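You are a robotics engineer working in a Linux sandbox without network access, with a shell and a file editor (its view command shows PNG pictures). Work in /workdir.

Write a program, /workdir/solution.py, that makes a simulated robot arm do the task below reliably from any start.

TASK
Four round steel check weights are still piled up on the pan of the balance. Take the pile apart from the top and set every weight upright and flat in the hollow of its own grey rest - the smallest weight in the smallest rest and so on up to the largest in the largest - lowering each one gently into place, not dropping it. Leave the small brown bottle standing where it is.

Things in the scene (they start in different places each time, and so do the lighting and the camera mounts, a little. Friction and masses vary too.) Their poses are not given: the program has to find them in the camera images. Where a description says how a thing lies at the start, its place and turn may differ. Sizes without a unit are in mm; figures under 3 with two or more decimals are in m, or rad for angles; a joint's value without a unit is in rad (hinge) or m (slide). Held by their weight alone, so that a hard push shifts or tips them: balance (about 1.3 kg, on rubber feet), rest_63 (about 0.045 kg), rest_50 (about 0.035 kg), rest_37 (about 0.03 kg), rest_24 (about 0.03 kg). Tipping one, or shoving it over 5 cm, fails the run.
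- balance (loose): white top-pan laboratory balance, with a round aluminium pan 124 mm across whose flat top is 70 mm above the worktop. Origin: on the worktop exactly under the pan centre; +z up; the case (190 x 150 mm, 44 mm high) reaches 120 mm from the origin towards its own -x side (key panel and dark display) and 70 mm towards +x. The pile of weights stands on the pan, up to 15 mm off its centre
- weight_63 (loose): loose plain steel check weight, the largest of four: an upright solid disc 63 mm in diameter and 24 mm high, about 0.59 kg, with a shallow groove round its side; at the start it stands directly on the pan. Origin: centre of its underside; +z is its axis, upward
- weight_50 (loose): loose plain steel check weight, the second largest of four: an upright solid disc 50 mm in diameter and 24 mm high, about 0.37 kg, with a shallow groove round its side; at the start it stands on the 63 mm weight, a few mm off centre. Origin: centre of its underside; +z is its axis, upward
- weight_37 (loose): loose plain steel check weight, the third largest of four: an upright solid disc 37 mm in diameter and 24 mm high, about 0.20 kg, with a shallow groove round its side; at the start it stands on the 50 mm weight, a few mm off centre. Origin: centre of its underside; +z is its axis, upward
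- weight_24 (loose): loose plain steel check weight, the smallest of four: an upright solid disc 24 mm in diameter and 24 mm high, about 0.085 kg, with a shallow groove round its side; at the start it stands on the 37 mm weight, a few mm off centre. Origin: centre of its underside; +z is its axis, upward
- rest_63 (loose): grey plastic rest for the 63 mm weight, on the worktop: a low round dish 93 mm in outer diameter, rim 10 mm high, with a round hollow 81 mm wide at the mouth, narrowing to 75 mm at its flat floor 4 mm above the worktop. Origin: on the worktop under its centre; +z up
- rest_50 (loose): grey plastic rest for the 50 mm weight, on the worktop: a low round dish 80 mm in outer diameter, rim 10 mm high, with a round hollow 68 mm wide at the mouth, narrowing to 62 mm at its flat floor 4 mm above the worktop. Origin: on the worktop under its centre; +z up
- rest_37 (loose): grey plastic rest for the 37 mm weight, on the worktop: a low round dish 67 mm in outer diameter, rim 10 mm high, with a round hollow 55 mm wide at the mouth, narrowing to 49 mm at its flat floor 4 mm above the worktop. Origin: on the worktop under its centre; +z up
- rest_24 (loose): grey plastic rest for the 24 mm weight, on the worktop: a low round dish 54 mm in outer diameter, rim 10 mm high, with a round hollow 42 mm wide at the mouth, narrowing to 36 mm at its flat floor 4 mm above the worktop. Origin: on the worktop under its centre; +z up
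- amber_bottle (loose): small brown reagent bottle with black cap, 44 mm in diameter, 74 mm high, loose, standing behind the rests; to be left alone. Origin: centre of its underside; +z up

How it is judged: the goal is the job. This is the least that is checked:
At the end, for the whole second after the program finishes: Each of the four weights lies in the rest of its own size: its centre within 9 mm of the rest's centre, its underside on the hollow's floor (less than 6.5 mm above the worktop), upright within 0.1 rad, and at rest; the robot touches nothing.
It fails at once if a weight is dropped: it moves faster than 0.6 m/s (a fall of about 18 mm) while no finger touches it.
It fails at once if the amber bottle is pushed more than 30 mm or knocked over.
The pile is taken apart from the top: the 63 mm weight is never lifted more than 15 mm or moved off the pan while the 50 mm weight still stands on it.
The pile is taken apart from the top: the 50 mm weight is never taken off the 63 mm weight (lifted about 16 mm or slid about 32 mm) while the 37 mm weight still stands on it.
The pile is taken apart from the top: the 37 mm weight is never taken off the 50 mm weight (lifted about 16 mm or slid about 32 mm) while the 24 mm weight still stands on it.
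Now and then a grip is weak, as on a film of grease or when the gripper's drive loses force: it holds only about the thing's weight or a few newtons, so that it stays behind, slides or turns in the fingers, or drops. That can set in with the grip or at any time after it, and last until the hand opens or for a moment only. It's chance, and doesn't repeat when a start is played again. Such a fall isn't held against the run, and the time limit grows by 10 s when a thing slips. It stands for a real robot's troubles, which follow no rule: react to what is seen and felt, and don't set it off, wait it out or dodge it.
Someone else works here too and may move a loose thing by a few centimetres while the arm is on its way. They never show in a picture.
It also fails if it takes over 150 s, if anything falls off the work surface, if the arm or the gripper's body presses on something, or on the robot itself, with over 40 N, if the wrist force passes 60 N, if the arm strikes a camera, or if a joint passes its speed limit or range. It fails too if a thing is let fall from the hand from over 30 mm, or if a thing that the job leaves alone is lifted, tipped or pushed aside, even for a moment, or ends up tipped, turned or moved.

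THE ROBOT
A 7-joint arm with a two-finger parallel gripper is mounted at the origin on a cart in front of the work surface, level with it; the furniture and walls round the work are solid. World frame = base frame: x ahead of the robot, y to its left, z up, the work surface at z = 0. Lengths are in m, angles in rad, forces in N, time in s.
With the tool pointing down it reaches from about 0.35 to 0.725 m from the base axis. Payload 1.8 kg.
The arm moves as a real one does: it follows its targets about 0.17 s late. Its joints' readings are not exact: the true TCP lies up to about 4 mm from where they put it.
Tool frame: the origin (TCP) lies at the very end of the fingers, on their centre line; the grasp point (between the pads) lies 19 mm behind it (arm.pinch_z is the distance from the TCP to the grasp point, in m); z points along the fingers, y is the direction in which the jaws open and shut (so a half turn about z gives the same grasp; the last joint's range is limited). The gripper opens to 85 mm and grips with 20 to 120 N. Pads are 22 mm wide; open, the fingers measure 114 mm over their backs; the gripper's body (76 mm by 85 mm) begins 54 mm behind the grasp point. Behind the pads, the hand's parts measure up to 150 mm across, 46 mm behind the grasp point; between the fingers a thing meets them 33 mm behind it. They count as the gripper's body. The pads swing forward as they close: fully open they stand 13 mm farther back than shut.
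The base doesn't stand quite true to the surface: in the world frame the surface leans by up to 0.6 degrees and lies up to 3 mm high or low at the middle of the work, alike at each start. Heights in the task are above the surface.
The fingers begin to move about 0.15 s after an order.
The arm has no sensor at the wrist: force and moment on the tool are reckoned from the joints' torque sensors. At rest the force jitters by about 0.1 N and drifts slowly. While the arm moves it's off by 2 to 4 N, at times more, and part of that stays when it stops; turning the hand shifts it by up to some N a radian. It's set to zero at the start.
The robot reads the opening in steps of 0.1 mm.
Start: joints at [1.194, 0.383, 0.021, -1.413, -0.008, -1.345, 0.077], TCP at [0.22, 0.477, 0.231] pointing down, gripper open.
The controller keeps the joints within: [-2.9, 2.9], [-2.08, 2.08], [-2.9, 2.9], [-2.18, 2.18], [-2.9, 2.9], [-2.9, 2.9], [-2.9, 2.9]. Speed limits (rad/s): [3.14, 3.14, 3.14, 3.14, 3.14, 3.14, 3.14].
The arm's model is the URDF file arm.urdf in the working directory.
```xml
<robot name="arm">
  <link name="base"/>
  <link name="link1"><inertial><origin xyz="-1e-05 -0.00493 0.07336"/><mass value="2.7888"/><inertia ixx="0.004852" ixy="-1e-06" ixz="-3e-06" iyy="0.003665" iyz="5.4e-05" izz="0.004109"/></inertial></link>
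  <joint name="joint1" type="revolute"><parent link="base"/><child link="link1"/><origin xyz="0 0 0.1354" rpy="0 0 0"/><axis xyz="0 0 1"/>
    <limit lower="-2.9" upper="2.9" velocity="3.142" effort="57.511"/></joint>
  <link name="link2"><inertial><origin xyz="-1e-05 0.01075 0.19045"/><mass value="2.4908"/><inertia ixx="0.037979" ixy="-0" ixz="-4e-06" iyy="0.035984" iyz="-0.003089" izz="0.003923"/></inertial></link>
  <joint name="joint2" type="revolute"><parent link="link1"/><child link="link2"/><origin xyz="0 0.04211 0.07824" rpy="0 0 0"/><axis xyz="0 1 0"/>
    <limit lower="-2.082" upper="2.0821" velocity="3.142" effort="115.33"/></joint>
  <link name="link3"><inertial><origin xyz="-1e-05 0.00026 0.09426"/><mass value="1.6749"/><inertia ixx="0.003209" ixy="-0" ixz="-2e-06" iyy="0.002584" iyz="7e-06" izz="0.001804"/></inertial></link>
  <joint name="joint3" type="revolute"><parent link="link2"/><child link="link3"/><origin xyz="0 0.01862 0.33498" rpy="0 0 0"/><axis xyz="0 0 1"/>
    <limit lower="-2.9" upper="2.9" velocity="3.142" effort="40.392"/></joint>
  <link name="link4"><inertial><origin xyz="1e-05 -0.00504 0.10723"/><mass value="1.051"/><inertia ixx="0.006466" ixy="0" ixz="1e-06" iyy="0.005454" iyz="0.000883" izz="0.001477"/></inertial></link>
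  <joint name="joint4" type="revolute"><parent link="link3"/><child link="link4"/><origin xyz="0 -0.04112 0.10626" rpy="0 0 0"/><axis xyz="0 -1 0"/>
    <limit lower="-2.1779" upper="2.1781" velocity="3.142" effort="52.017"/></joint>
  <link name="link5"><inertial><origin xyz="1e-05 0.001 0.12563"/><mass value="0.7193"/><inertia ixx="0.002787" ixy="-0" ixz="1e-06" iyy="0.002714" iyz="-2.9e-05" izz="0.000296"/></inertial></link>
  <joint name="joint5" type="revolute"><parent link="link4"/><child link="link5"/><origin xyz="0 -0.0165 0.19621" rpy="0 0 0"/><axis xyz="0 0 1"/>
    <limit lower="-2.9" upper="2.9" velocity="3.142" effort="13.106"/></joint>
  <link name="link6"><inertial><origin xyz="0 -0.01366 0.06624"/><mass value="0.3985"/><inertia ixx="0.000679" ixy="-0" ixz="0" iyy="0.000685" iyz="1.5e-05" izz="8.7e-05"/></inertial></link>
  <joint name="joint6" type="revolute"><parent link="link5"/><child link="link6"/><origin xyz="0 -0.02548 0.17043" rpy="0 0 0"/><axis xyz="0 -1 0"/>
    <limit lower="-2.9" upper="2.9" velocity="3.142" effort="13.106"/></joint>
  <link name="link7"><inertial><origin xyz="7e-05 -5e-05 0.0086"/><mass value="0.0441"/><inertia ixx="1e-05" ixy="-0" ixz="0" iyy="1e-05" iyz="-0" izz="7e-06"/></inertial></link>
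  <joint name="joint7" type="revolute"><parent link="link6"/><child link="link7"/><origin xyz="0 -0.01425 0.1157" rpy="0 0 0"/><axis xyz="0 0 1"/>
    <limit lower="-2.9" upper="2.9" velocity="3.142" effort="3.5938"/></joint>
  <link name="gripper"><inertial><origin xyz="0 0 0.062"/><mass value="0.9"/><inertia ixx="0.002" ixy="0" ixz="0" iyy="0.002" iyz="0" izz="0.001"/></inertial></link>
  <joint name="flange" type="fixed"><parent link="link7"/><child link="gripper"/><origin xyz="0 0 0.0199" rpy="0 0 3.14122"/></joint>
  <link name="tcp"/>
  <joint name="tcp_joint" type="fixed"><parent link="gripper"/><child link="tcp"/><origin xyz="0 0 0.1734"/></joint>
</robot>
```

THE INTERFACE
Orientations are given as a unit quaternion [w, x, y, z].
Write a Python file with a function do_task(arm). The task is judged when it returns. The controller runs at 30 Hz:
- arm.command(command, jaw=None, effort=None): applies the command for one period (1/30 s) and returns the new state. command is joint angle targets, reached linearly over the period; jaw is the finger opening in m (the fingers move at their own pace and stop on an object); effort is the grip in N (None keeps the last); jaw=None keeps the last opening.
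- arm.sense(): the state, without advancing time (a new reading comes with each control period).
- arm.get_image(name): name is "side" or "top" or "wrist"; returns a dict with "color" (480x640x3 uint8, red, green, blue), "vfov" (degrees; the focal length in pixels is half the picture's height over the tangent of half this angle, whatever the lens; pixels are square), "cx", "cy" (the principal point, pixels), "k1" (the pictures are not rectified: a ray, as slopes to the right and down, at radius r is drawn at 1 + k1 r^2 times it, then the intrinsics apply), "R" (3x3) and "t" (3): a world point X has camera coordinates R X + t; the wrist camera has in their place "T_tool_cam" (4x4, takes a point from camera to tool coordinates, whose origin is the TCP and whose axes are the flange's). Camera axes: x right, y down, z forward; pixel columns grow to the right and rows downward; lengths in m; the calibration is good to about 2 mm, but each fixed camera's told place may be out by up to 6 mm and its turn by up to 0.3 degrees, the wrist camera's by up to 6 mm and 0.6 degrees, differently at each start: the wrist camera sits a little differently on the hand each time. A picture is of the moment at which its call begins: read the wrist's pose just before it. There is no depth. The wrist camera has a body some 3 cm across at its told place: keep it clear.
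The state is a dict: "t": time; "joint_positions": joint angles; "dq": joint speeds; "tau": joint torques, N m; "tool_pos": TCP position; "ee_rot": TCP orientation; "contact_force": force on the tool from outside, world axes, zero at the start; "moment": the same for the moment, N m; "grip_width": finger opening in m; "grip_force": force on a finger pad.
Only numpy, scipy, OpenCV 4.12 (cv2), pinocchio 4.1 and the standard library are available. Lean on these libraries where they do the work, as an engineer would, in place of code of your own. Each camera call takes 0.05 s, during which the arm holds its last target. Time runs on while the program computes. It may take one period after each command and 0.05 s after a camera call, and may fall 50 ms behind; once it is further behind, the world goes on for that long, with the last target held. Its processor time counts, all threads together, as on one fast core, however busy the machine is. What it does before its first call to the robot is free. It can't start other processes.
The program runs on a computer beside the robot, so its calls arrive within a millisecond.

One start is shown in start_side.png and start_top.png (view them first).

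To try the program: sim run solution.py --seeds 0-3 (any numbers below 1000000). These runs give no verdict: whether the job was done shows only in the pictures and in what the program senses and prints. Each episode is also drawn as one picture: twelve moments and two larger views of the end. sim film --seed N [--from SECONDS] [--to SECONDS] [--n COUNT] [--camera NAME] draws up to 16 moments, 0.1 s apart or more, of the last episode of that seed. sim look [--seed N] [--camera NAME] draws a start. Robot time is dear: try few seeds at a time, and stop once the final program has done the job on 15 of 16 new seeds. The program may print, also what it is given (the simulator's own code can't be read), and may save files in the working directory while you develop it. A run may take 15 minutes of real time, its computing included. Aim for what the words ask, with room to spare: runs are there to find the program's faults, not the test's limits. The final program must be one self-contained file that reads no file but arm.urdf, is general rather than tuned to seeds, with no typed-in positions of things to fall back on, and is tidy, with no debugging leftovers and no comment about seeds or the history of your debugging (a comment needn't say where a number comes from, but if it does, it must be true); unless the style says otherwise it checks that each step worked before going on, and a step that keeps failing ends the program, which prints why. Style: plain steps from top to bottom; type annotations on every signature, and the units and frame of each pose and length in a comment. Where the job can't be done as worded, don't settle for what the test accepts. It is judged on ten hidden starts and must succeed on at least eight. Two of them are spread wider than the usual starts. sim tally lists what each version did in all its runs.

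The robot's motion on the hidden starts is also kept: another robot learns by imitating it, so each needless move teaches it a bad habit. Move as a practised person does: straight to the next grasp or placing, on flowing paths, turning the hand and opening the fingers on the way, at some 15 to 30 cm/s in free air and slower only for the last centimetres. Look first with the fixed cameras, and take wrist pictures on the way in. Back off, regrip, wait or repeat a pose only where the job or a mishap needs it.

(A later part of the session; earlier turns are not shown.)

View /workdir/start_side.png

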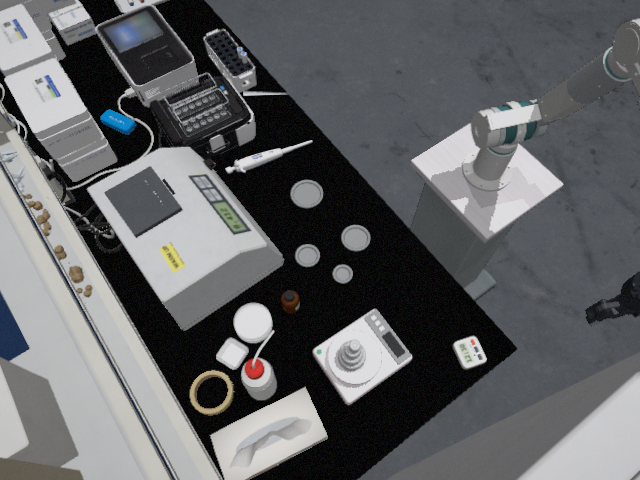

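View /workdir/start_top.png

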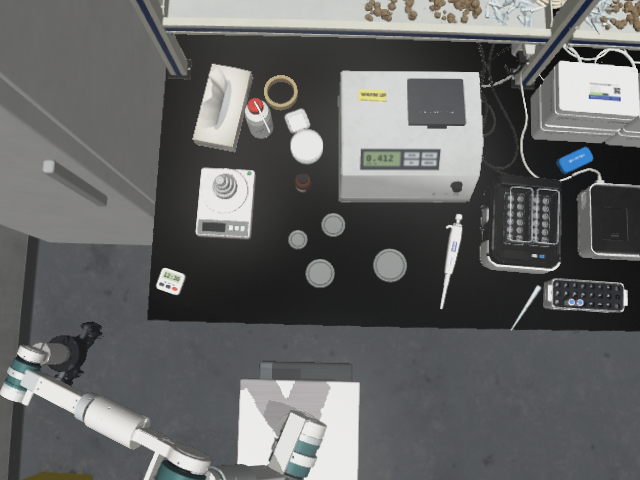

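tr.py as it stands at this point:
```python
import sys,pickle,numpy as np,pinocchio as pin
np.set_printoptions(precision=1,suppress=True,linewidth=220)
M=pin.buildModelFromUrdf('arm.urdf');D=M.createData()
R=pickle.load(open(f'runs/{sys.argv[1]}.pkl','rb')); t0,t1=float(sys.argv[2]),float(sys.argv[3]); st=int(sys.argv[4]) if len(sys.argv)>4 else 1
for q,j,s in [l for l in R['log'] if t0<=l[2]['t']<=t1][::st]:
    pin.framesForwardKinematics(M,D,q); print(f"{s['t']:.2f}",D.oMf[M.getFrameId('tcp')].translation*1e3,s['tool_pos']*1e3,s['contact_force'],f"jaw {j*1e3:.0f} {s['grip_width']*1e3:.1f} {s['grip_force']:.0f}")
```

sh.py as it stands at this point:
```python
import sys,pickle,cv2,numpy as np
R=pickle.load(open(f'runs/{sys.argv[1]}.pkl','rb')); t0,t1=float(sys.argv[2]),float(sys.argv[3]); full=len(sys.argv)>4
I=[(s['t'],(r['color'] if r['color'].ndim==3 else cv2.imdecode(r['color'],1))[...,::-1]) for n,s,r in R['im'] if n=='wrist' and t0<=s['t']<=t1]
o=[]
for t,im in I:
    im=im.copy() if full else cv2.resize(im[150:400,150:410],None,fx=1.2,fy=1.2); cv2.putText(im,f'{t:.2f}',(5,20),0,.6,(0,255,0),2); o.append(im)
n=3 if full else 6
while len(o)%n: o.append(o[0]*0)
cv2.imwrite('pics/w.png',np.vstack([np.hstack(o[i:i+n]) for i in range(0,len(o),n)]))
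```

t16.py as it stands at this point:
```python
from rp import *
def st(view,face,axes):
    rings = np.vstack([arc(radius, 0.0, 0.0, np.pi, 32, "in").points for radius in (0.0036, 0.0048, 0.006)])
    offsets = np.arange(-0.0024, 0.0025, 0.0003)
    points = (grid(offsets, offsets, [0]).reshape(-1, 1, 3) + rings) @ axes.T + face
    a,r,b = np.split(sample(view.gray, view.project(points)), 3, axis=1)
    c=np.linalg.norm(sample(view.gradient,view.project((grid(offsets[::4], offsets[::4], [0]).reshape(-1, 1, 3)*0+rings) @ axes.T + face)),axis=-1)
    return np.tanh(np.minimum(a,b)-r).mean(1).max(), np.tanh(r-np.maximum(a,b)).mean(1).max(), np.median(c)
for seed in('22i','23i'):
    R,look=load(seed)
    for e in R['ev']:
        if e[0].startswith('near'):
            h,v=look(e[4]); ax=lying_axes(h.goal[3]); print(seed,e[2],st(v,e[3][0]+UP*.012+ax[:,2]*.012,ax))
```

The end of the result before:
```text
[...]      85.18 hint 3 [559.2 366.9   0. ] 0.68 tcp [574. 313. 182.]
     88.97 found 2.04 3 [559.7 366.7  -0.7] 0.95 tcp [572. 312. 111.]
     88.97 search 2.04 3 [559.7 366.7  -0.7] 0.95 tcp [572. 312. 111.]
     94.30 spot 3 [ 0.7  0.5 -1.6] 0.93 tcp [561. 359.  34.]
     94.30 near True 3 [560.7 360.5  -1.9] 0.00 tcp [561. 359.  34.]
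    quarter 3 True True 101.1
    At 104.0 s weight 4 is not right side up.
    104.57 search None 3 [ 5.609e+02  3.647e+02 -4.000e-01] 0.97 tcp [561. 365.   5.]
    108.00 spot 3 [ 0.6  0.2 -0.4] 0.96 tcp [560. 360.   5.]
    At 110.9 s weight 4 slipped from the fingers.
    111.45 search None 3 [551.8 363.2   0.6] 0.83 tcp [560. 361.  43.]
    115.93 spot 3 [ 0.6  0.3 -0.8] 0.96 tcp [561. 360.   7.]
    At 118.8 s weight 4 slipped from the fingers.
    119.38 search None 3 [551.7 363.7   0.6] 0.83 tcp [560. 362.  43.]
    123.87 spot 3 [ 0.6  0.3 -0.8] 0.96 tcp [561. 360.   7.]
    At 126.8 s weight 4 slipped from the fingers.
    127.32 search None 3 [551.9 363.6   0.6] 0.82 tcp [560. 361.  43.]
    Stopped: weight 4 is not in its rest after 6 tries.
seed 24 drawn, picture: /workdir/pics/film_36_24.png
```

```bash
cd /workdir; python3 tr.py 24i 68.6 71 3; echo;  python3 tr.py 24i 81.6 82.8 3; echo; python3 tr.py 24i 109 111 2;  sim film --seed 24 --from 109.6 --to 111.2 --n 8 --camera wrist; python3 sh.py 24i 94 105
```

View /workdir/pics/part_2_24.png

View /workdir/pics/w.png

```text
68.62 [559.1 362.7  20.2] [555.3 365.4  17.8] [-1.4 -1.  -0.5] jaw 85 85.0 0
68.72 [559.1 362.7  20.2] [556.4 364.2  18.5] [-1.7 -0.7 -1.6] jaw 85 85.0 0
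68.83 [559.1 362.7  20.2] [558.3 362.8  19.4] [-1.7 -0.6 -1.6] jaw 85 85.0 0
68.92 [559.1 362.7  19.4] [559.9 360.7  19.7] [-0.6 -0.3 -1.9] jaw 85 85.0 0
69.03 [559.1 362.7  18. ] [559.3 361.5  19.4] [-1.7 -0.4 -1.2] jaw 85 85.0 0
69.12 [559.1 362.7  16.6] [559.4 361.6  18.7] [-1.4  0.3 -0.3] jaw 85 85.0 0
69.22 [559.1 362.7  15.2] [559.8 361.2  17.6] [-1.  -0.7 -0.3] jaw 85 85.0 0
69.33 [559.1 362.7  13.8] [559.5 362.1  16.1] [-0.8  0.  -1. ] jaw 85 85.0 0
69.42 [559.1 362.7  12.5] [559.5 362.7  14.9] [-1.5 -0.4 -0.2] jaw 85 85.0 0
69.53 [559.1 362.7  12.2] [559.4 363.1  13.6] [-1.1 -1.1  0.6] jaw 85 85.0 0
69.62 [559.1 362.7  12.2] [559.5 363.3  13. ] [-1.3 -1.1  0.8] jaw 0 85.0 0
69.72 [559.1 362.7  12.2] [559.6 363.4  12.8] [-1.4 -1.1  0.7] jaw 0 79.4 0
69.83 [559.1 362.7  12.2] [559.5 363.4  12.7] [-1.6 -1.2  0.6] jaw 0 65.8 0
69.92 [559.1 362.7  12.3] [559.9 364.   13.6] [-0.1 -3.   0.3] jaw 0 58.7 43
70.03 [559.1 362.7  14.3] [559.8 364.1  13.6] [-1.4  0.1  2.3] jaw 0 58.7 43
70.12 [559.1 362.7  21.3] [559.8 364.1  13.6] [-1.1 -0.   2.3] jaw 0 58.7 43
70.22 [559.1 362.7  31.6] [558.1 363.5  13.7] [ 0.1  0.1 -2.8] jaw 0 58.5 43
70.33 [559.1 362.7  40.1] [551.3 362.2  15.7] [-1.8 -2.  -7.8] jaw 0 58.5 44
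70.42 [559.2 362.5  43.6] [553.4 364.3  28. ] [-1.8 -2.6 -4.8] jaw 0 58.5 44
70.53 [559.3 362.3  43.9] [553.3 366.4  36.8] [-1.5 -0.  -4.7] jaw 0 58.5 44
70.62 [559.5 362.1  43.9] [554.2 365.8  39.6] [-2.6 -1.2 -5.5] jaw 0 58.5 44
70.72 [559.6 361.8  43.8] [555.7 364.5  41.4] [-1.6 -1.3 -5.6] jaw 0 58.5 44
70.83 [559.8 361.5  43.8] [556.3 363.6  42. ] [-0.7 -2.  -5.3] jaw 0 58.5 44
70.92 [559.9 361.2  43.8] [557.3 362.5  42.7] [-1.  -2.1 -6.6] jaw 0 58.5 46

81.60 [560.  366.8  82.6] [561.3 366.9  85.7] [-0.6 -1.8  0.1] jaw 79 83.6 0
81.70 [560.  366.8  78.2] [560.8 367.3  84.1] [ 0.  -2.7  0.6] jaw 79 79.0 0
81.80 [560.  366.8  70.8] [560.7 367.   80.7] [-1.  -2.5  0.5] jaw 79 79.0 0
81.90 [560.  366.8  61.7] [561.1 366.   74.7] [-1.4 -1.9  0.7] jaw 79 79.0 0
82.00 [560.  366.8  52.3] [561.  365.7  66.6] [-1.1 -1.9 -0.6] jaw 79 79.0 0
82.10 [560.  366.8  43.5] [560.3 366.4  57.5] [-1.1 -2.7 -0.2] jaw 79 79.0 0
82.20 [560.  366.8  37. ] [560.1 366.6  48.5] [ 0.1 -2.6 -1.4] jaw 79 79.0 0
82.30 [560.  366.8  33.6] [559.8 366.9  41. ] [-0.5 -1.9 -0.4] jaw 79 79.0 0
82.40 [560.  366.8  32.8] [559.7 367.   36.1] [ 0.4 -2.   0.9] jaw 0 79.0 0
82.50 [560.  366.8  32.8] [559.8 367.   33.9] [ 0.3 -1.3  0.5] jaw 0 79.0 0
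82.60 [560.  366.8  32.8] [560.  367.   33.2] [ 0.  -1.1  0.7] jaw 0 68.7 0
82.70 [560.  366.8  32.8] [560.7 367.3  34.1] [-1.  -1.5  1.6] jaw 0 57.0 41
82.80 [560.  366.8  32.8] [560.7 367.3  34. ] [-0.7 -1.   6.7] jaw 85 57.0 43

109.02 [559.5 362.2  21.8] [555.3 362.2  14.9] [-0.5  0.1  1. ] jaw 85 85.0 0
109.08 [559.5 362.3  22.3] [554.3 363.6  15.7] [-1.5  0.1  0.6] jaw 85 85.0 0
109.15 [559.5 362.3  22.5] [552.6 366.   16.1] [-1.5 -0.7  1.2] jaw 85 85.0 0
109.22 [559.5 362.3  22.6] [551.6 366.5  16.1] [-1.4 -0.2 -0. ] jaw 85 85.0 0
109.28 [559.5 362.3  22.6] [554.5 365.3  18.6] [-0.3 -0.4 -0.2] jaw 85 85.0 0
109.35 [559.5 362.3  22.6] [556.3 364.5  20.3] [-0.8  0.4 -0.8] jaw 85 85.0 0
109.42 [559.5 362.3  22.6] [556.9 363.7  20.6] [-1.4 -0.4 -1.5] jaw 85 85.0 0
109.48 [559.5 362.3  22.6] [558.2 362.7  21.2] [-1.2 -0.1 -1.3] jaw 85 85.0 0
109.55 [559.5 362.3  22.4] [559.3 361.6  21.6] [-2.6 -0.6 -0. ] jaw 85 85.0 0
109.62 [559.5 362.3  21.8] [560.4 360.1  21.9] [-2.3 -1.   0.1] jaw 85 85.0 0
109.68 [559.5 362.3  20.8] [560.5 360.7  22.1] [-1.5 -0.2  1.2] jaw 85 85.0 0
109.75 [559.5 362.3  19.9] [559.4 361.3  21.1] [-1.6  0.2  0.5] jaw 85 85.0 0
109.82 [559.5 362.3  19. ] [559.7 361.4  20.9] [-1.6  0.2  0.2] jaw 85 85.0 0
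109.88 [559.5 362.3  18. ] [559.5 361.6  20.2] [-1.5 -0.  -0.3] jaw 85 85.0 0
109.95 [559.5 362.3  17.1] [559.2 362.2  19.1] [-1.  -0.4 -0.5] jaw 85 85.0 0
110.02 [559.5 362.3  16.2] [559.4 362.6  18.4] [-0.8 -0.9 -0.5] jaw 85 85.0 0
110.08 [559.5 362.3  15.2] [559.5 362.7  17.6] [-1.  -1.  -0.3] jaw 85 85.0 0
110.15 [559.5 362.3  14.7] [559.7 362.8  16.8] [-1.5 -1.1 -0.6] jaw 85 85.0 0
110.22 [559.5 362.3  14.6] [559.7 362.9  16. ] [-1.5 -0.9 -0.1] jaw 85 85.0 0
110.28 [559.5 362.3  14.6] [559.8 363.   15.5] [-1.6 -1.2 -0.2] jaw 0 85.0 0
110.35 [559.5 362.3  14.6] [559.9 363.   15.3] [-1.5 -0.9 -0.1] jaw 0 85.0 0
110.42 [559.5 362.3  14.6] [560.  363.   15.2] [-1.7 -0.8  0.2] jaw 0 79.4 0
110.48 [559.5 362.3  14.6] [559.9 363.   15.2] [-1.9 -0.9 -0.2] jaw 0 70.5 0
110.55 [559.5 362.3  14.6] [559.8 363.   15.2] [-3.9  1.1  3.3] jaw 0 61.1 5
110.62 [559.5 362.3  14.6] [560.3 363.6  16.2] [-1.5 -0.7  1.4] jaw 0 57.0 41
110.68 [559.5 362.3  15.5] [560.2 363.8  16.2] [-1.5  0.1  1.3] jaw 0 56.8 42
110.75 [559.5 362.3  18.4] [560.2 363.8  16.2] [-1.  -0.3  0.8] jaw 0 56.8 42
110.82 [559.5 362.3  23.7] [560.2 363.8  16.2] [-1.2 -0.1  0.9] jaw 0 56.8 42
110.88 [559.5 362.3  30.4] [560.  363.7  16.3] [ 1.5  0.6 -2.4] jaw 0 56.8 42
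110.95 [559.5 362.3  37. ] [556.2 362.5  16.5] [-0.5 -1.1 -4.9] jaw 85 56.8 42
picture: /workdir/pics/part_2_24.png
```

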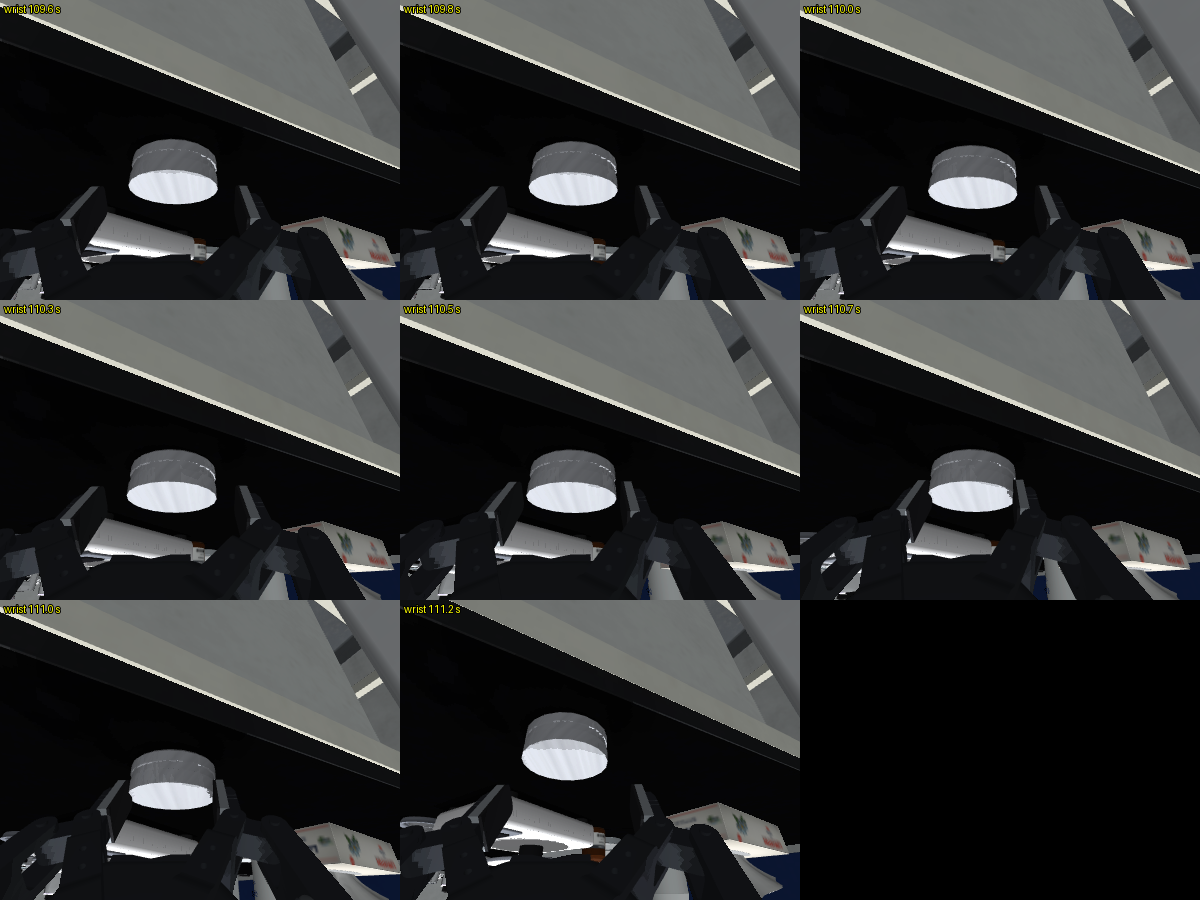

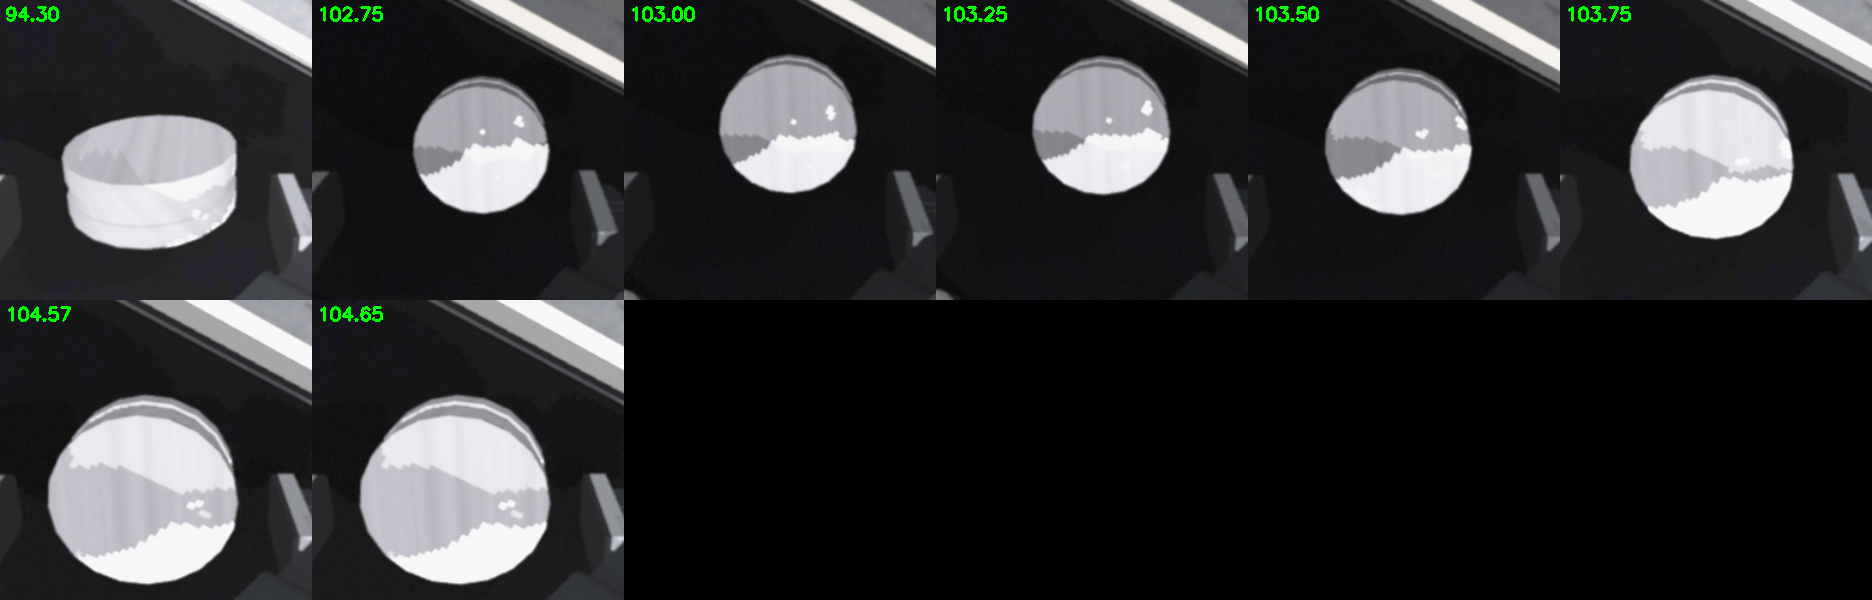

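```bash
cd /workdir; sed -i "s/for seed in('22i','23i')/for seed in('22i','23i','24i')/; s/+UP\*.012+ax/+UP*RADII[e[1]]+ax/" t16.py; python3 t16.py; sed -n '/^# ----.* moving the hand/,$p' solution.py
```

```text
22i 27.9583 (np.float32(-0.15835461), np.float32(0.21813539), np.float32(1.8949907))
23i 18.3 (np.float32(-0.0602907), np.float32(-0.05237664), np.float32(0.1805495))
24i 94.3 (np.float32(-0.38215247), np.float32(-0.11998058), np.float32(0.9816965))
# ---------------------------------------------------------------- moving the hand


class Stroke(NamedTuple):
    """One smooth change of the hand pose. Strokes that overlap in time add up to a flowing path."""
    change: Array
    start: float  # s
    duration: float  # s
    ramp: float  # s, for speeding up and for slowing down


def progress(time: Any, duration: float, ramp: float) -> Any:
    """Share of a stroke done after `time` (s): a steady speed between two cosine ramps."""
    def run_up(t: Any) -> Any:
        u = np.clip(t, 0, ramp)
        return (u - ramp / np.pi * np.sin(np.pi * u / ramp)) / 2 + np.maximum(t - ramp, 0)

    time, ramp = np.clip(time, 0, duration), min(ramp, duration / 2)
    return (run_up(time) - run_up(time - duration + ramp)) / (duration - ramp)


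def tool_axes(yaw: Any, pitch: Any) -> Array:
    """Tool-to-world rotation(s) for a yaw and a pitch (rad), or for arrays of them."""
    return Rotation.from_euler("ZXY", np.stack(np.broadcast_arrays(yaw, np.pi, pitch), -1)).as_matrix()


class Hand:
    """Drives the arm along a sum of strokes, one control period per step."""

    def __init__(self, arm: Any, model: Any, mount: Array) -> None:
        self.arm, self.model, self.data = arm, model, model.createData()
        self.mount = mount  # 4x4, m: wrist camera to tool coordinates
        self.state = arm.sense()
        self.joints = self.state["joint_positions"].copy()
        tool = self.frame()
        self.goal = np.r_[tool[:3, 3], np.arctan2(tool[1, 0], tool[0, 0]), 0.0]  # pose after all strokes
        self.strokes: list[Stroke] = []
        self.clock = 0.0  # s, the strokes' time
        self.jaw = JAW_MAX  # m, the opening ordered
        self.load = 0.0  # m, the width of what was last gripped

    def frame(self) -> Array:
        """Measured tool-to-world transform (4x4, m)."""
        axes = Rotation.from_quat(np.roll(self.state["ee_rot"], -1)).as_matrix()
        return pin.SE3(axes, self.state["tool_pos"]).homogeneous

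    def left(self, lead: float = 0.0) -> Array:
        """The change of pose still to be ordered, `lead` (s) from now."""
        return sum((s.change * (1 - progress(self.clock + lead - s.start, s.duration, s.ramp))
                    for s in self.strokes), np.zeros(5))

    def add(self, change: Array, duration: float, delay: float = 0.0, ramp: float = RAMP) -> None:
        """Add a stroke: a change of the pose or of its first entries."""
        change = np.pad(change, (0, 5 - len(change)))
        self.strokes.append(Stroke(change, self.clock + delay, duration, ramp))
        self.goal = self.goal + change

    def brake(self, duration: float) -> None:
        """Drop all strokes and come to rest within `duration` (s)."""
        coast = (self.left() - self.left(PERIOD)) / PERIOD * duration / 2
        self.goal = self.goal - self.left() + coast
        self.strokes = [Stroke(2 * coast, self.clock - duration, 2 * duration, duration)]

    def halt(self) -> None:
        """Stop at once, at the height where the hand is."""
        self.brake(PERIOD)
        self.add(UP * (self.state["tool_pos"][2] - self.goal[2]), 2 * PERIOD)

    def solve_joints(self, pose: Array) -> None:
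        """Move the joint targets to a nearby hand pose; at a joint's limit the position comes first."""
        axes, tcp = tool_axes(pose[3], pose[4]), self.model.getFrameId("tcp")
        used = [0, 1, 3, 4, 5, 6]  # the third joint stays put, and with it the elbow's plane
        weights = np.array([1, 1, 1, 0.1, 0.1, 0.1])
        low = np.maximum(self.model.lowerPositionLimit + 0.025, self.joints - 0.2)
        high = np.minimum(self.model.upperPositionLimit - 0.025, self.joints + 0.2)
        for _ in range(2):
            jacobian = pin.computeFrameJacobian(self.model, self.data, self.joints, tcp, pin.LOCAL_WORLD_ALIGNED)
            now = pin.updateFramePlacement(self.model, self.data, tcp)
            error = np.r_[pose[:3] - now.translation, pin.log3(axes @ now.rotation.T)]
            damped = np.vstack([weights[:, None] * jacobian[:, used], 0.005 * np.eye(6)])
            bounds = (low - self.joints)[used], (high - self.joints)[used]
            self.joints[used] += lsq_linear(damped, np.r_[weights * error, np.zeros(6)], bounds, method="bvls").x

    def step(self, lead: float = 0.0) -> None:
        """Order the pose due at the end of this period, or `lead` (s) after that."""
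        self.clock += PERIOD + min(self.arm.sense()["t"] - self.state["t"], 0.06)
        self.strokes = [s for s in self.strokes if s.start + s.duration > self.clock]
        pose = self.goal - self.left(lead)
        self.solve_joints(pose)
        self.state = self.arm.command(self.joints.copy(), self.jaw, GRIP)

    def wait(self, seconds: float) -> None:
        end = self.clock + seconds
        while self.clock < end:
            self.step()

    def finish(self) -> None:
        while self.strokes:
            self.step()

    def to_world(self, points: Array) -> Array:
        """Points (m) from the tool frame to the world frame."""
        tool = self.frame()
        return points @ tool[:3, :3].T + tool[:3, 3]

    def look(self) -> View:
        """A wrist picture with the hand's own parts masked."""
        self.step(lead=0.025)  # half the camera's pause, so that the pause hardly jolts the arm
        view = View(self.arm.get_image("wrist"), self.frame() @ self.mount)
        jaw = self.state["grip_width"]
        tip = -pad_setback(jaw)
        for side in (-1, 1):
            finger = grid([-0.012, 0.012], [jaw / 2 - 0.001, jaw / 2 + 0.012], [tip, tip - 0.04])
            links = grid([-0.02, 0.013], [jaw / 2 - 0.003, 0.08], [tip - 0.042, -0.09])
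            for part in (finger, links):
                view.hide(self.to_world(part.reshape(-1, 3) * [1, side, 1]))
        view.hide(self.to_world(grid([-0.04, 0.006], [-0.06, 0.06], [-0.073, -0.09]).reshape(-1, 3)))
        return view


def hand_points(jaw: float, load: float = 0.0) -> Array:
    """The hand's lowest outer points (m, tool frame) at an opening, with a load of this radius (m)."""
    tip = -pad_setback(jaw)
    boxes = [(0.011, jaw / 2 + 0.008, tip), (0.011, jaw / 2 + 0.015, tip - 0.012),
             (0.02, jaw / 2 + 0.022, tip - 0.037), (0.02, 0.075, -0.06), (0.038, 0.043, -0.073), (0.038, 0.0, -0.073), (0.045, 0.045, -0.17), (0.055, 0.055, -0.3)]
    parts = [grid([-x, 0, x], [-y, y], [z]).reshape(-1, 3) for x, y, z in boxes]
    parts.append(grid([0.06, 0.1], [-0.003, 0.035], [-0.124]).reshape(-1, 3))  # the camera
    if load:
        parts.append(arc(load, tip + TIP_HEIGHT, 0.0, np.pi, 9, "in").points)
    return np.vstack(parts)


def lowest_heights(heights: Array, margin: float, points: Array, poses: Array) -> Array:
    """For each hand pose, the lowest TCP height (m) that keeps `points` (m, tool frame) over the
    height map with its things grown sideways by `margin` (m)."""
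    size = 2 * round(margin / CELL) + 1
    grown = cv2.dilate(heights, cv2.getStructuringElement(cv2.MORPH_ELLIPSE, (size, size)))
    offsets = points @ tool_axes(poses[:, 3], poses[:, 4]).transpose(0, 2, 1)
    cells = to_cells(offsets[..., :2] + poses[:, None, :2])
    return (grown[cells[..., 0], cells[..., 1]] - offsets[..., 2]).max(1)


def crowding(heights: Array, points: Array, poses: Array) -> Array:
    """Cost of each hand pose's nearness to things, in rad of hand turning worth spending on it."""
    cost = 100.0 * (abs(poses[:, 3] - np.arctan2(poses[:, 1], poses[:, 0])) > 2.65)  # last joint's range
    for margin, price in ((0.004, 12.0), (0.012, 6.0), (0.02, 2.0), (0.028, 0.5)):
        depth = lowest_heights(heights, margin, points, poses) + 0.004 - poses[:, 2]
        cost += price * np.clip(depth / 0.02, 0, 1)
    return cost


def choose_yaw(heights: Array, points: Array, yaw: float, stops: list[Array]) -> float:
    """Heading (rad) for the first of some TCP positions (m, world) to be visited in turn, starting
    from `yaw`: room round the hand at each, for little turning."""
    yaws = yaw + np.arange(-4.0, 4.01, 0.1)
    cost = np.zeros(len(yaws))
    for stop in reversed(stops):
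        poses = np.c_[np.tile(stop, (len(yaws), 1)), yaws, 0 * yaws]
        cost = crowding(heights, points, poses) + (0.8 * abs(yaws[:, None] - yaws) + cost).min(1)
    return float(yaws[np.argmin(cost + abs(yaws - yaw))])


def travel(hand: Hand, heights: Array, points: Array, goal: Array, lift: float) -> None:
    """Start one arc to the pose `goal`: up by at least `lift` (m), across over the things, down."""
    start = hand.goal
    across = (goal - start) * [1, 1, 0, 1, 1]
    duration = max(length(across[:2]) / SPEED, length(across[3:]) / TURN_SPEED) + RAMP + 0.05
    times = np.arange(0, duration, PERIOD)
    done = progress(times, duration, RAMP)

    # The lowest allowed height (m) along the way; the ends are left and entered vertically.
    sweep = length(across[:2]) + 0.06 * length(across[3:])  # m, of the hand's outer parts
    floor = lowest_heights(heights, 0.016, points, start + done[:, None] * across) + 0.014
    floor[done * sweep < 0.02] = np.maximum(floor[done * sweep < 0.02], start[2] + lift)
    floor[np.minimum(done, 1 - done) * sweep < 0.003] = -1.0
    top = max(floor.max(), start[2] + lift, goal[2])
    top += 0.005 * (top > start[2])

    # Set off sideways, and then downwards, as early as that allows.
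    rise, fall = top - start[2], top - goal[2]
    rise_time, fall_time = rise / LIFT_SPEED + RAMP, fall / LIFT_SPEED + RAMP
    for delay in np.arange(0, rise_time + 0.05, 0.05):
        z = start[2] + rise * progress(times + delay, rise_time, RAMP)
        if (z >= floor).all():
            break
    for wait in np.arange(max(rise_time - delay - 0.15, 0.0), max(duration, rise_time) + 0.05, 0.05):
        if (z - fall * progress(times - wait, fall_time, RAMP) >= floor).all():
            break
    hand.add(UP * rise, rise_time)
    hand.add(across, duration, delay)
    if fall > 0:
        hand.add(-UP * fall, fall_time, delay + wait)


# ---------------------------------------------------------------- the steps of the job


def grasp_point(k: int, weight: Array) -> Array:
    """TCP position (m, world) for holding weight k with its origin at `weight` (m, world)."""
    return weight + UP * (TIP_HEIGHT - pad_setback(2 * RADII[k]))


def opening(k: int) -> float:
    """The opening (m) with which to reach for weight k."""
    return min(2 * RADII[k] + 0.026, JAW_MAX)


def hide_disc(view: View, origin: Array, radius: float, height: float) -> None:
    """Mask an upright disc (m) that stands at `origin` (m, world)."""
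    ring = arc(radius, 0.0, 0.0, np.pi, 25, "in").points + origin
    view.hide(np.vstack([ring, ring + UP * height]))


def holds(hand: Hand) -> bool:
    """Whether the fingers are as far apart as the load, into which the pads give a little."""
    return abs(hand.state["grip_width"] - hand.load + 0.001) < 0.005


def approach(hand: Hand, head_for: Callable[[Array], None], aim: Callable[[View], Optional[Array]],
             each_step: Callable[[], None]) -> bool:
    """Steer the running arc by wrist pictures and flow on into the last HOVER of the way down.

    `aim` gives the TCP position (m, world) at which to end, or None if the picture does not tell;
    `head_for` plans an arc to above such a position. Returns whether the aim was found, with the
    end of the descent still running.
    """
    last_look, deadline = -1.0, hand.clock + 12.0
    sure, descending, looks_in_vain = False, False, 0
    while not descending or hand.state["tool_pos"][2] - hand.goal[2] > 0.022:
        distance = length(hand.goal[:2] - hand.state["tool_pos"][:2])
        aloft = descending or hand.state["tool_pos"][2] > hand.goal[2] - 0.01
        if distance < 0.05 and aloft and hand.clock - last_look > 0.2:
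            target, last_look = aim(hand.look()), hand.clock
            sure = target is not None and length(target[:2] - hand.state["tool_pos"][:2]) < 0.025
            shift = np.zeros(3) if target is None else target + UP * HOVER * (not descending) - hand.goal[:3]
            if descending and (target is None or length(shift[:2]) > 0.005):
                target = hand.goal[:3] + shift
                hand.brake(0.12)
                head_for(target)
                descending = False
            elif length(shift[:2]) > 0.015:
                head_for(target)
            elif target is not None:
                hand.add(shift, 0.3 + length(shift) / 0.1)
            else:
                looks_in_vain += not hand.strokes
        hand.step()
        each_step()
        left = hand.left()
        if sure and not descending and length(left[:2]) < 0.005 and abs(left[2]) < 0.015 and abs(left[3]) < 0.1:
            hand.add(-UP * HOVER, 0.7)
            descending = True
        if looks_in_vain > 1 or hand.clock > deadline:
            return False
    return True


def on_pile(scene: Scene, k: int) -> bool:
    """Whether weight k is at the height at which it started."""
    return bool(abs(scene.weights[k][2] - PAN_TOP - HEIGHT * (3 - k)) < HEIGHT / 2)


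def note_weight(scene: Scene, k: int, position: Array) -> None:
    """Note that weight k has shifted to `position` (m, world); if on the pile, so has all under it."""
    shift = (position - scene.weights[k]) * [1, 1, 0]
    if on_pile(scene, k):
        for lower in range(k + 1, 4):
            scene.weights[lower] = scene.weights[lower] + shift
        if length(position[:2] - scene.balance[:2]) > 0.035:
            scene.balance = scene.balance + shift
    scene.weights[k] = scene.weights[k] + shift


def reach_for(hand: Hand, scene: Scene, k: int) -> bool:
    """Bring the open fingers round weight k, which stands. Returns whether it is right side up."""
    points, start_height = hand_points(opening(k)), hand.goal[2]
    marks = [on_pile(scene, k)]
    next_stop = grasp_point(k, scene.rests[k] + UP * REST_FLOOR)

    def head_for(target: Array) -> None:
        yaw = choose_yaw(height_map(scene, k), points, hand.goal[3], [target, next_stop])
        travel(hand, height_map(scene, None), points, np.r_[target + UP * HOVER, yaw, 0.0], 0.0)

    def aim(view: View) -> Optional[Array]:
        fit = locate(view, weight_outline, k, scene.weights[k], 0.06 if on_pile(scene, k) else 0.02)
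        LOG('weight', k, fit, view)
        if fit.score() < (0.62 if on_pile(scene, k) else 0.42):
            return None
        marks.append(any(marks) or top_is_up(view, fit.position))
        note_weight(scene, k, fit.position)
        return grasp_point(k, fit.position)

    def set_jaw_on_the_way() -> None:
        if hand.state["tool_pos"][2] > min(start_height + 0.02, scene.weights[k][2] + HEIGHT + 0.01):
            hand.jaw = opening(k)
< truncated lines 299-380 >
... rest.seen < 0.3:
            return None
        scene.rests[k] = rest.position * [1, 1, 0]
        return over_rest()

    head_for(over_rest(), lift=0.018)
    for _ in range(TRIES):
        if approach(hand, head_for, aim, partial(check_grip, hand, k, start)):
            return
        hand.add(UP * (0.15 - hand.goal[2]), 1.0)  # from higher up the weight hides less
        hand.finish()
        aim(hand.look(), 0.12)
        head_for(over_rest())
    raise GiveUp(f"rest {k + 1} is not to be found")


def lower_to_touch(hand: Hand, depth: float) -> bool:
    """Let a running descent end in a creep of up to `depth` (m). Returns whether it met something."""
    forces, creeping = [hand.state["contact_force"][2]], False
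    while hand.strokes or not creeping:
        if not creeping and hand.left()[2] > -0.003:
            hand.add(-UP * depth, depth / CREEP + 0.15, ramp=0.15)
            creeping = True
        hand.step()
        forces.append(hand.state["contact_force"][2])
        if forces[-1] - np.median(forces[-10:]) > 3.5:
            hand.halt()
            return True
    return False


def set_down(hand: Hand) -> None:
    """Lower the load until it touches, and let go."""
    lower_to_touch(hand, 0.016)
    hand.jaw, end = hand.load + RELEASE, hand.clock + 1.0
    while hand.state["grip_width"] < hand.load + 0.004 and hand.clock < end:
        hand.step()


def is_seated(view: View, scene: Scene, k: int) -> bool:
    """Whether a wrist picture shows weight k standing on the floor of its rest."""
    weight = locate(view, weight_outline, k, scene.rests[k] + UP * REST_FLOOR, 0.015)
    hide_disc(view, weight.position, RADII[k] + 0.0015, HEIGHT)
    rest = locate(view, rest_outline, k, scene.rests[k], 0.015)
    LOG('placed', k, Fit(weight.position - rest.position, weight.quality), view)
    LOG('placedrest', k, Fit(rest.position - scene.rests[k], rest.quality), view)
    return weight.quality > 0.6 and rest.quality > 0.5 and length((weight.position - rest.position)[:2]) < 0.006


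# ---------------------------------------------------------------- when a weight has fallen


def tiles(view: View, support: Array, low: float, high: float) -> list[tuple[View, Array]]:
    """Middles (m, world) of the map's tiles in which the picture shows something bright over a
    `support` (height map) between `low` and `high` (m), each with the picture as masked by now."""
    level = cv2.dilate(np.uint8((support > low - 0.001) & (support < high + 0.001)), np.ones((5, 5)))
    bright = cv2.erode(view.from_above(not_worktop(view, 20) * view.free, low + HEIGHT), np.ones((3, 3)))
    cells, masked = np.argwhere(level & bright & within_reach(0.0)), deepcopy(view)
    return [(masked, cell_position((tile + 0.5) * TILE) + UP * low) for tile in np.unique(cells // TILE, axis=0)]


def scan(view: View, scene: Scene, k: int, spot: Array) -> list[Fit]:
    """Places in a wrist picture where weight k may stand or lie, the likeliest first. The search
    spreads out from `spot` (m, world)."""
    support, places = height_map(scene, k), []
    for placed in range(k):
        hide_disc(view, scene.rests[placed], RADII[placed] + 0.004, REST_FLOOR + HEIGHT)

    # Go through the levels from the top down; each thing masks what lies below its top.
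    for lower in range(k + 1, 4):
        if lower == k + 1:
            places += tiles(view, support, scene.weights[lower][2] + HEIGHT, scene.weights[lower][2] + HEIGHT)
        hide_disc(view, scene.weights[lower], RADII[lower] + 0.003, HEIGHT)
    places += tiles(view, support, PAN_TOP, PAN_TOP)
    hide_disc(view, scene.balance + UP * CASE_TOP, PAN_RADIUS, PAN_TOP - CASE_TOP)
    view.hide(np.c_[on_balance(scene, np.minimum(CASE, [KEY_PANEL, 1.0])), np.full(4, CASE_TOP)])
    places += tiles(view, support, CASE_TOP, CASE_TOP)
    view.hide(np.vstack([np.c_[on_balance(scene, CASE), np.full(4, z)] for z in (0.0, CASE_TOP)]))
    places += tiles(view, support, 0.0, REST_RIM)

    fits, span = [], 0.55 * TILE * CELL
    for masked, guess in sorted(places, key=lambda place: length((place[1] - spot)[:2])):
        for fit in (locate(masked, weight_outline, k, guess, span), locate_lying(masked, k, guess, span, 0.2)):
            x, y = to_cells(fit.position[:2])
            below = support[max(x - 2, 0):x + 3, max(y - 2, 0):y + 3]
            if fit.score() > 0.45 and abs(below - guess[2]).min() < REST_RIM + 0.001:
                in_rest = guess[2] == 0 and 0 < support[x, y] < REST_RIM + 0.001
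                fits.append(fit._replace(position=np.r_[fit.position[:2], guess[2] + in_rest * REST_FLOOR]))
        if any(fit.score() > 0.8 for fit in fits):
            break
    fits.sort(key=Fit.score, reverse=True)
    return [fit for i, fit in enumerate(fits)
            if all(length((fit.position - other.position)[:2]) > 0.02 for other in fits[:i])]


def look_from_above(hand: Hand, scene: Scene, k: int, spot: Array, height: float) -> View:
    """A wrist picture with the camera nearly over `spot` (m, world) and the TCP at `height` (m)."""
    heights, points = height_map(scene, None), hand_points(hand.jaw)
    xy = spot[:2] - turn(hand.goal[3]) @ (0.7 * hand.mount[:2, 3] * [1, -1])
    xy *= np.clip(length(xy), REACH[0] + 0.03, REACH[1] - 0.03) / length(xy)
    pose = np.r_[xy, height, hand.goal[3], 0.0]
    pose[2] = max(height, lowest_heights(heights, 0.016, points, pose[None])[0] + 0.015)
    travel(hand, heights, points, pose, 0.02 * (hand.goal[2] < pose[2]))
    hand.finish()
    hand.wait(0.2)
    return hand.look()


def search(hand: Hand, scene: Scene, k: int) -> Fit:
    """Find weight k after a mishap: where it last stood, or else from above where it fell."""
    fell_at = hand.state["tool_pos"]
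    hand.brake(0.25)
    hand.jaw = opening(k)
    hand.wait(0.5)
    view = hand.look()
    for place in (scene.weights[k], scene.rests[k] + UP * REST_FLOOR):
        fit = locate(view, weight_outline, k, place, 0.02)
        if fit.score() > 0.72:
            return fit
    for spot in (fell_at, scene.weights[k], *scene.rests):
        view = look_from_above(hand, scene, k, spot, 0.18)
        for hint in scan(view, scene, k, spot)[:2]:
            LOG('hint', k, Fit(hint.position, hint.score()), None)
            if hint.heading is None and hint.score() > 0.8:
                return hint
            view = look_from_above(hand, scene, k, hint.position, hint.position[2] + 0.11)
            fit = max(locate(view, weight_outline, k, hint.position, 0.02, 0.003),
                      locate_lying(view, k, hint.position, 0.02, 0.06), key=Fit.score)
            LOG(f'found {fit.heading}', k, Fit(fit.position, fit.score()), None)
            if fit.score() > 0.6:
                return fit
    raise GiveUp(f"weight {k + 1} is not to be found")


def pose_round(centre: Array, width: float, yaw: float, pitch: float, past: float) -> Array:
    """Hand pose with the fingertips, `width` (m) apart, `past` (m) beyond `centre` (m, world)."""
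    return np.r_[centre + tool_axes(yaw, pitch)[:, 2] * (past - pad_setback(width)), yaw, pitch]


def reach_for_lying(hand: Hand, scene: Scene, k: int, yaw: float, width: float) -> None:
    """Bring the open fingers down, at heading `yaw` (rad), round a `width` (m) of the lying weight k."""
    pose = pose_round(scene.weights[k] + UP * RADII[k], width, yaw, 0.0, 0.004)
    clearance = RADII[k] + 0.02  # m
    travel(hand, height_map(scene, k), hand_points(opening(k)), pose + np.r_[UP * clearance, 0, 0],
           max(pose[2] + clearance - hand.goal[2], 0.0))
    hand.finish()
    hand.jaw = width + RELEASE
    hand.add(-UP * clearance, 1.0)
    settle_round(hand, k)


def grip_lying(hand: Hand, scene: Scene, k: int, heading: float) -> bool:
    """Grip weight k, lying along `heading` (rad), by its flanks or, for want of room, by its ends.
    Returns whether it is held by the ends."""
    heights, choices = height_map(scene, k), []
    for quarters in range(-4, 5):
        by_ends, yaw = quarters % 2 == 1, heading + quarters * np.pi / 2
        width = HEIGHT if by_ends else 2 * RADII[k]
        pose = pose_round(scene.weights[k] + UP * RADII[k], width, yaw, 0.0, 0.004)
        cost = crowding(heights, hand_points(width + RELEASE), pose[None])[0] + abs(yaw - hand.goal[3]) + 4 * by_ends
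        choices.append((cost, yaw, width, by_ends))
    _, yaw, width, by_ends = min(choices)
    reach_for_lying(hand, scene, k, yaw, width)
    grip(hand, k, width)
    return by_ends


def clear_spot(hand: Hand, scene: Scene, k: int) -> tuple[Array, float]:
    """A point on the bare worktop (m, world) and a heading (rad) with room to lean the hand."""
    heights, size = height_map(scene, k), 2 * round((RADII[k] + 0.02) / CELL) + 1
    bare = cv2.erode(np.uint8(heights == 0), np.ones((size, size)))
    spots = [cell_position(5 * cell) for cell in np.argwhere(bare[::5, ::5])]
    poses = np.array([np.r_[spot + UP * 0.012, np.arctan2(spot[1], spot[0]) + swing, 0.0] for spot in spots
                      if 0.4 < length(spot) < 0.68 for swing in (-2.1, -1.8, -1.5, -1.2, -0.9, 0.9, 1.2, 1.5, 1.8, 2.1)])
    if not len(poses):
        raise GiveUp(f"there is no room to stand weight {k + 1} up")
    cost = 5 * np.linalg.norm(poses[:, :2] - hand.goal[:2], axis=1) + 0.5 * abs(poses[:, 3] - hand.goal[3])
    for pitch in (0.0, *LEANS):
        wrists = poses[:, :3] - WRIST_TO_TCP * tool_axes(poses[:, 3], pitch)[:, :, 2]
        stretch = np.linalg.norm(wrists - SHOULDER, axis=1)
        cost += 100 * ((stretch < STRETCH[0]) | (stretch > STRETCH[1]))
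        cost += crowding(heights, hand_points(opening(k)), poses + [0, 0, 0, 0, pitch])
    return poses[cost.argmin(), :3] * [1, 1, 0], float(poses[cost.argmin(), 3])


def quarter_turn(hand: Hand, k: int, spot: Array, lying: bool, forwards: bool) -> None:
    """Tip weight k, at `spot` (m, world) between the open fingers, by a right angle: grip it with
    the hand leaning one way and set it down leaning the other. `forwards` raises the camera's side."""
    before, after = (RADII[k], HEIGHT / 2) if lying else (HEIGHT / 2, RADII[k])  # m, of its centre
    first, second = LEANS if forwards else LEANS[::-1]
    yaw, aloft = hand.goal[3], np.hypot(before, after) + 0.01

    def swing(height: float, pitch: float) -> None:
        goal = pose_round(spot + UP * height, 2 * RADII[k], yaw, pitch, 0.002)
        hand.add(goal - hand.goal, abs(pitch - hand.goal[4]) / LEAN_SPEED + RAMP)

    hand.jaw = opening(k)
    swing(before + 0.008, first)
    hand.finish()
    hand.wait(0.2)
    if lower_to_touch(hand, 0.008):
        hand.add(UP * 0.002, 0.2)
    grip(hand, k, 2 * RADII[k])
    start = hand.state["tool_pos"]
    hand.add(UP * (aloft - before), 0.6)
    hand.wait(0.25)
    swing(aloft, second)
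    while hand.strokes:
        hand.step()
        check_grip(hand, k, start)
    hand.add(UP * (after + 0.006 - aloft), 0.6)
    set_down(hand)


def stand_up(hand: Hand, scene: Scene, k: int, heading: Optional[float]) -> None:
    """Take weight k to a clear spot and stand it right side up. It lies along `heading` (rad), or
    else it stands upside down between the open fingers."""
    lying, by_ends = heading is not None, False
    if lying:
        by_ends = grip_lying(hand, scene, k, heading)
    else:
        grip(hand, k, 2 * RADII[k])

    start, (spot, yaw) = hand.state["tool_pos"], clear_spot(hand, scene, k)
    above = start[2] - scene.weights[k][2]  # m, the TCP over the weight's lowest point
    load = arc(RADII[k], above, 0.0, np.pi, 9, "in").points
    hand_yaw = yaw - by_ends * np.sign(yaw - np.arctan2(spot[1], spot[0])) * np.pi / 2
    travel(hand, height_map(scene, k), np.vstack([hand_points(hand.load), load]),
           np.r_[spot + UP * (above + HOVER), hand_yaw, 0.0], 0.018)
    while hand.strokes:
        hand.step()
        check_grip(hand, k, start)
    hand.add(-UP * (HOVER - 0.007), 0.7)
    set_down(hand)
    scene.weights[k] = spot = spot + UP * (hand.state["tool_pos"][2] - above) / 2
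    if by_ends:
        reach_for_lying(hand, scene, k, yaw, 2 * RADII[k])

    hand.jaw = opening(k)
    hand.wait(0.3)
    view = hand.look()
    fit = locate(view, partial(lying_outline, yaw) if lying else weight_outline, k, spot, 0.012, 0.002)
    LOG('spot', k, Fit(fit.position - spot, fit.quality), None)
    if fit.quality < 0.45:
        raise Mishap(f"weight {k + 1} did not stay as it was set down")
    spot = fit.position
    if lying:
        top_is_near = top_is_ahead(view, spot + UP * RADII[k], yaw)
        LOG(f'near {top_is_near}', k, Fit(spot, 0), None)
        quarter_turn(hand, k, spot, True, top_is_near)
    else:
        quarter_turn(hand, k, spot, False, True)
        quarter_turn(hand, k, spot, True, True)
    scene.weights[k] = spot
    hand.add(UP * 0.05, 0.7)
    hand.add(np.r_[0, 0, 0, 0, -hand.goal[4]], abs(hand.goal[4]) / LEAN_SPEED + RAMP, 0.2)
    hand.finish()


# ---------------------------------------------------------------- the job


def put_away(hand: Hand, scene: Scene, k: int) -> None:
    """Bring weight k into its rest, starting over from wherever a mishap leaves it."""
    heading = None  # rad: of the weight's axis, while it lies on its side
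    for _ in range(TRIES + 2):
        try:
            if heading is not None or not reach_for(hand, scene, k):
                stand_up(hand, scene, k, heading)
                if not reach_for(hand, scene, k):
                    raise Mishap(f"weight {k + 1} is not right side up")
            if length((scene.weights[k] - scene.rests[k])[:2]) < 0.008 and is_seated(hand.look(), scene, k):
                return  # it slipped into its rest by itself
            grip(hand, k, 2 * RADII[k], meanwhile=partial(glance_round, hand.arm, scene, k))
            carry(hand, scene, k)
            set_down(hand)
            LOG('touch', k, Fit(hand.state["tool_pos"] - grasp_point(k, scene.rests[k] + UP * REST_FLOOR), 0), None)
            scene.weights[k] = scene.rests[k] + UP * REST_FLOOR
            if is_seated(hand.look(), scene, k):
                return
            raise Mishap(f"weight {k + 1} is not seated in its rest")
        except Mishap as mishap:
            print(f"At {hand.state['t']:.1f} s {mishap}.")
            found = search(hand, scene, k)
            LOG(f'search {found.heading}', k, Fit(found.position, found.score()), None)
            scene.weights[k], heading = found.position, found.heading
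    raise GiveUp(f"weight {k + 1} is not in its rest after {TRIES + 2} tries")


def LOG(*a): pass


def do_task(arm: Any) -> None:
    model = pin.buildModelFromUrdf("arm.urdf")
    try:
        mount = calibrate_wrist_camera(arm)
        scene = survey(arm)
        hand = Hand(arm, model, mount)
        for k in range(4):
            put_away(hand, scene, k)
        hand.add(UP * 0.05, 0.7)
        hand.finish()
        print("All four weights stand in their rests.")
    except GiveUp as reason:
        print(f"Stopped: {reason}.")
```

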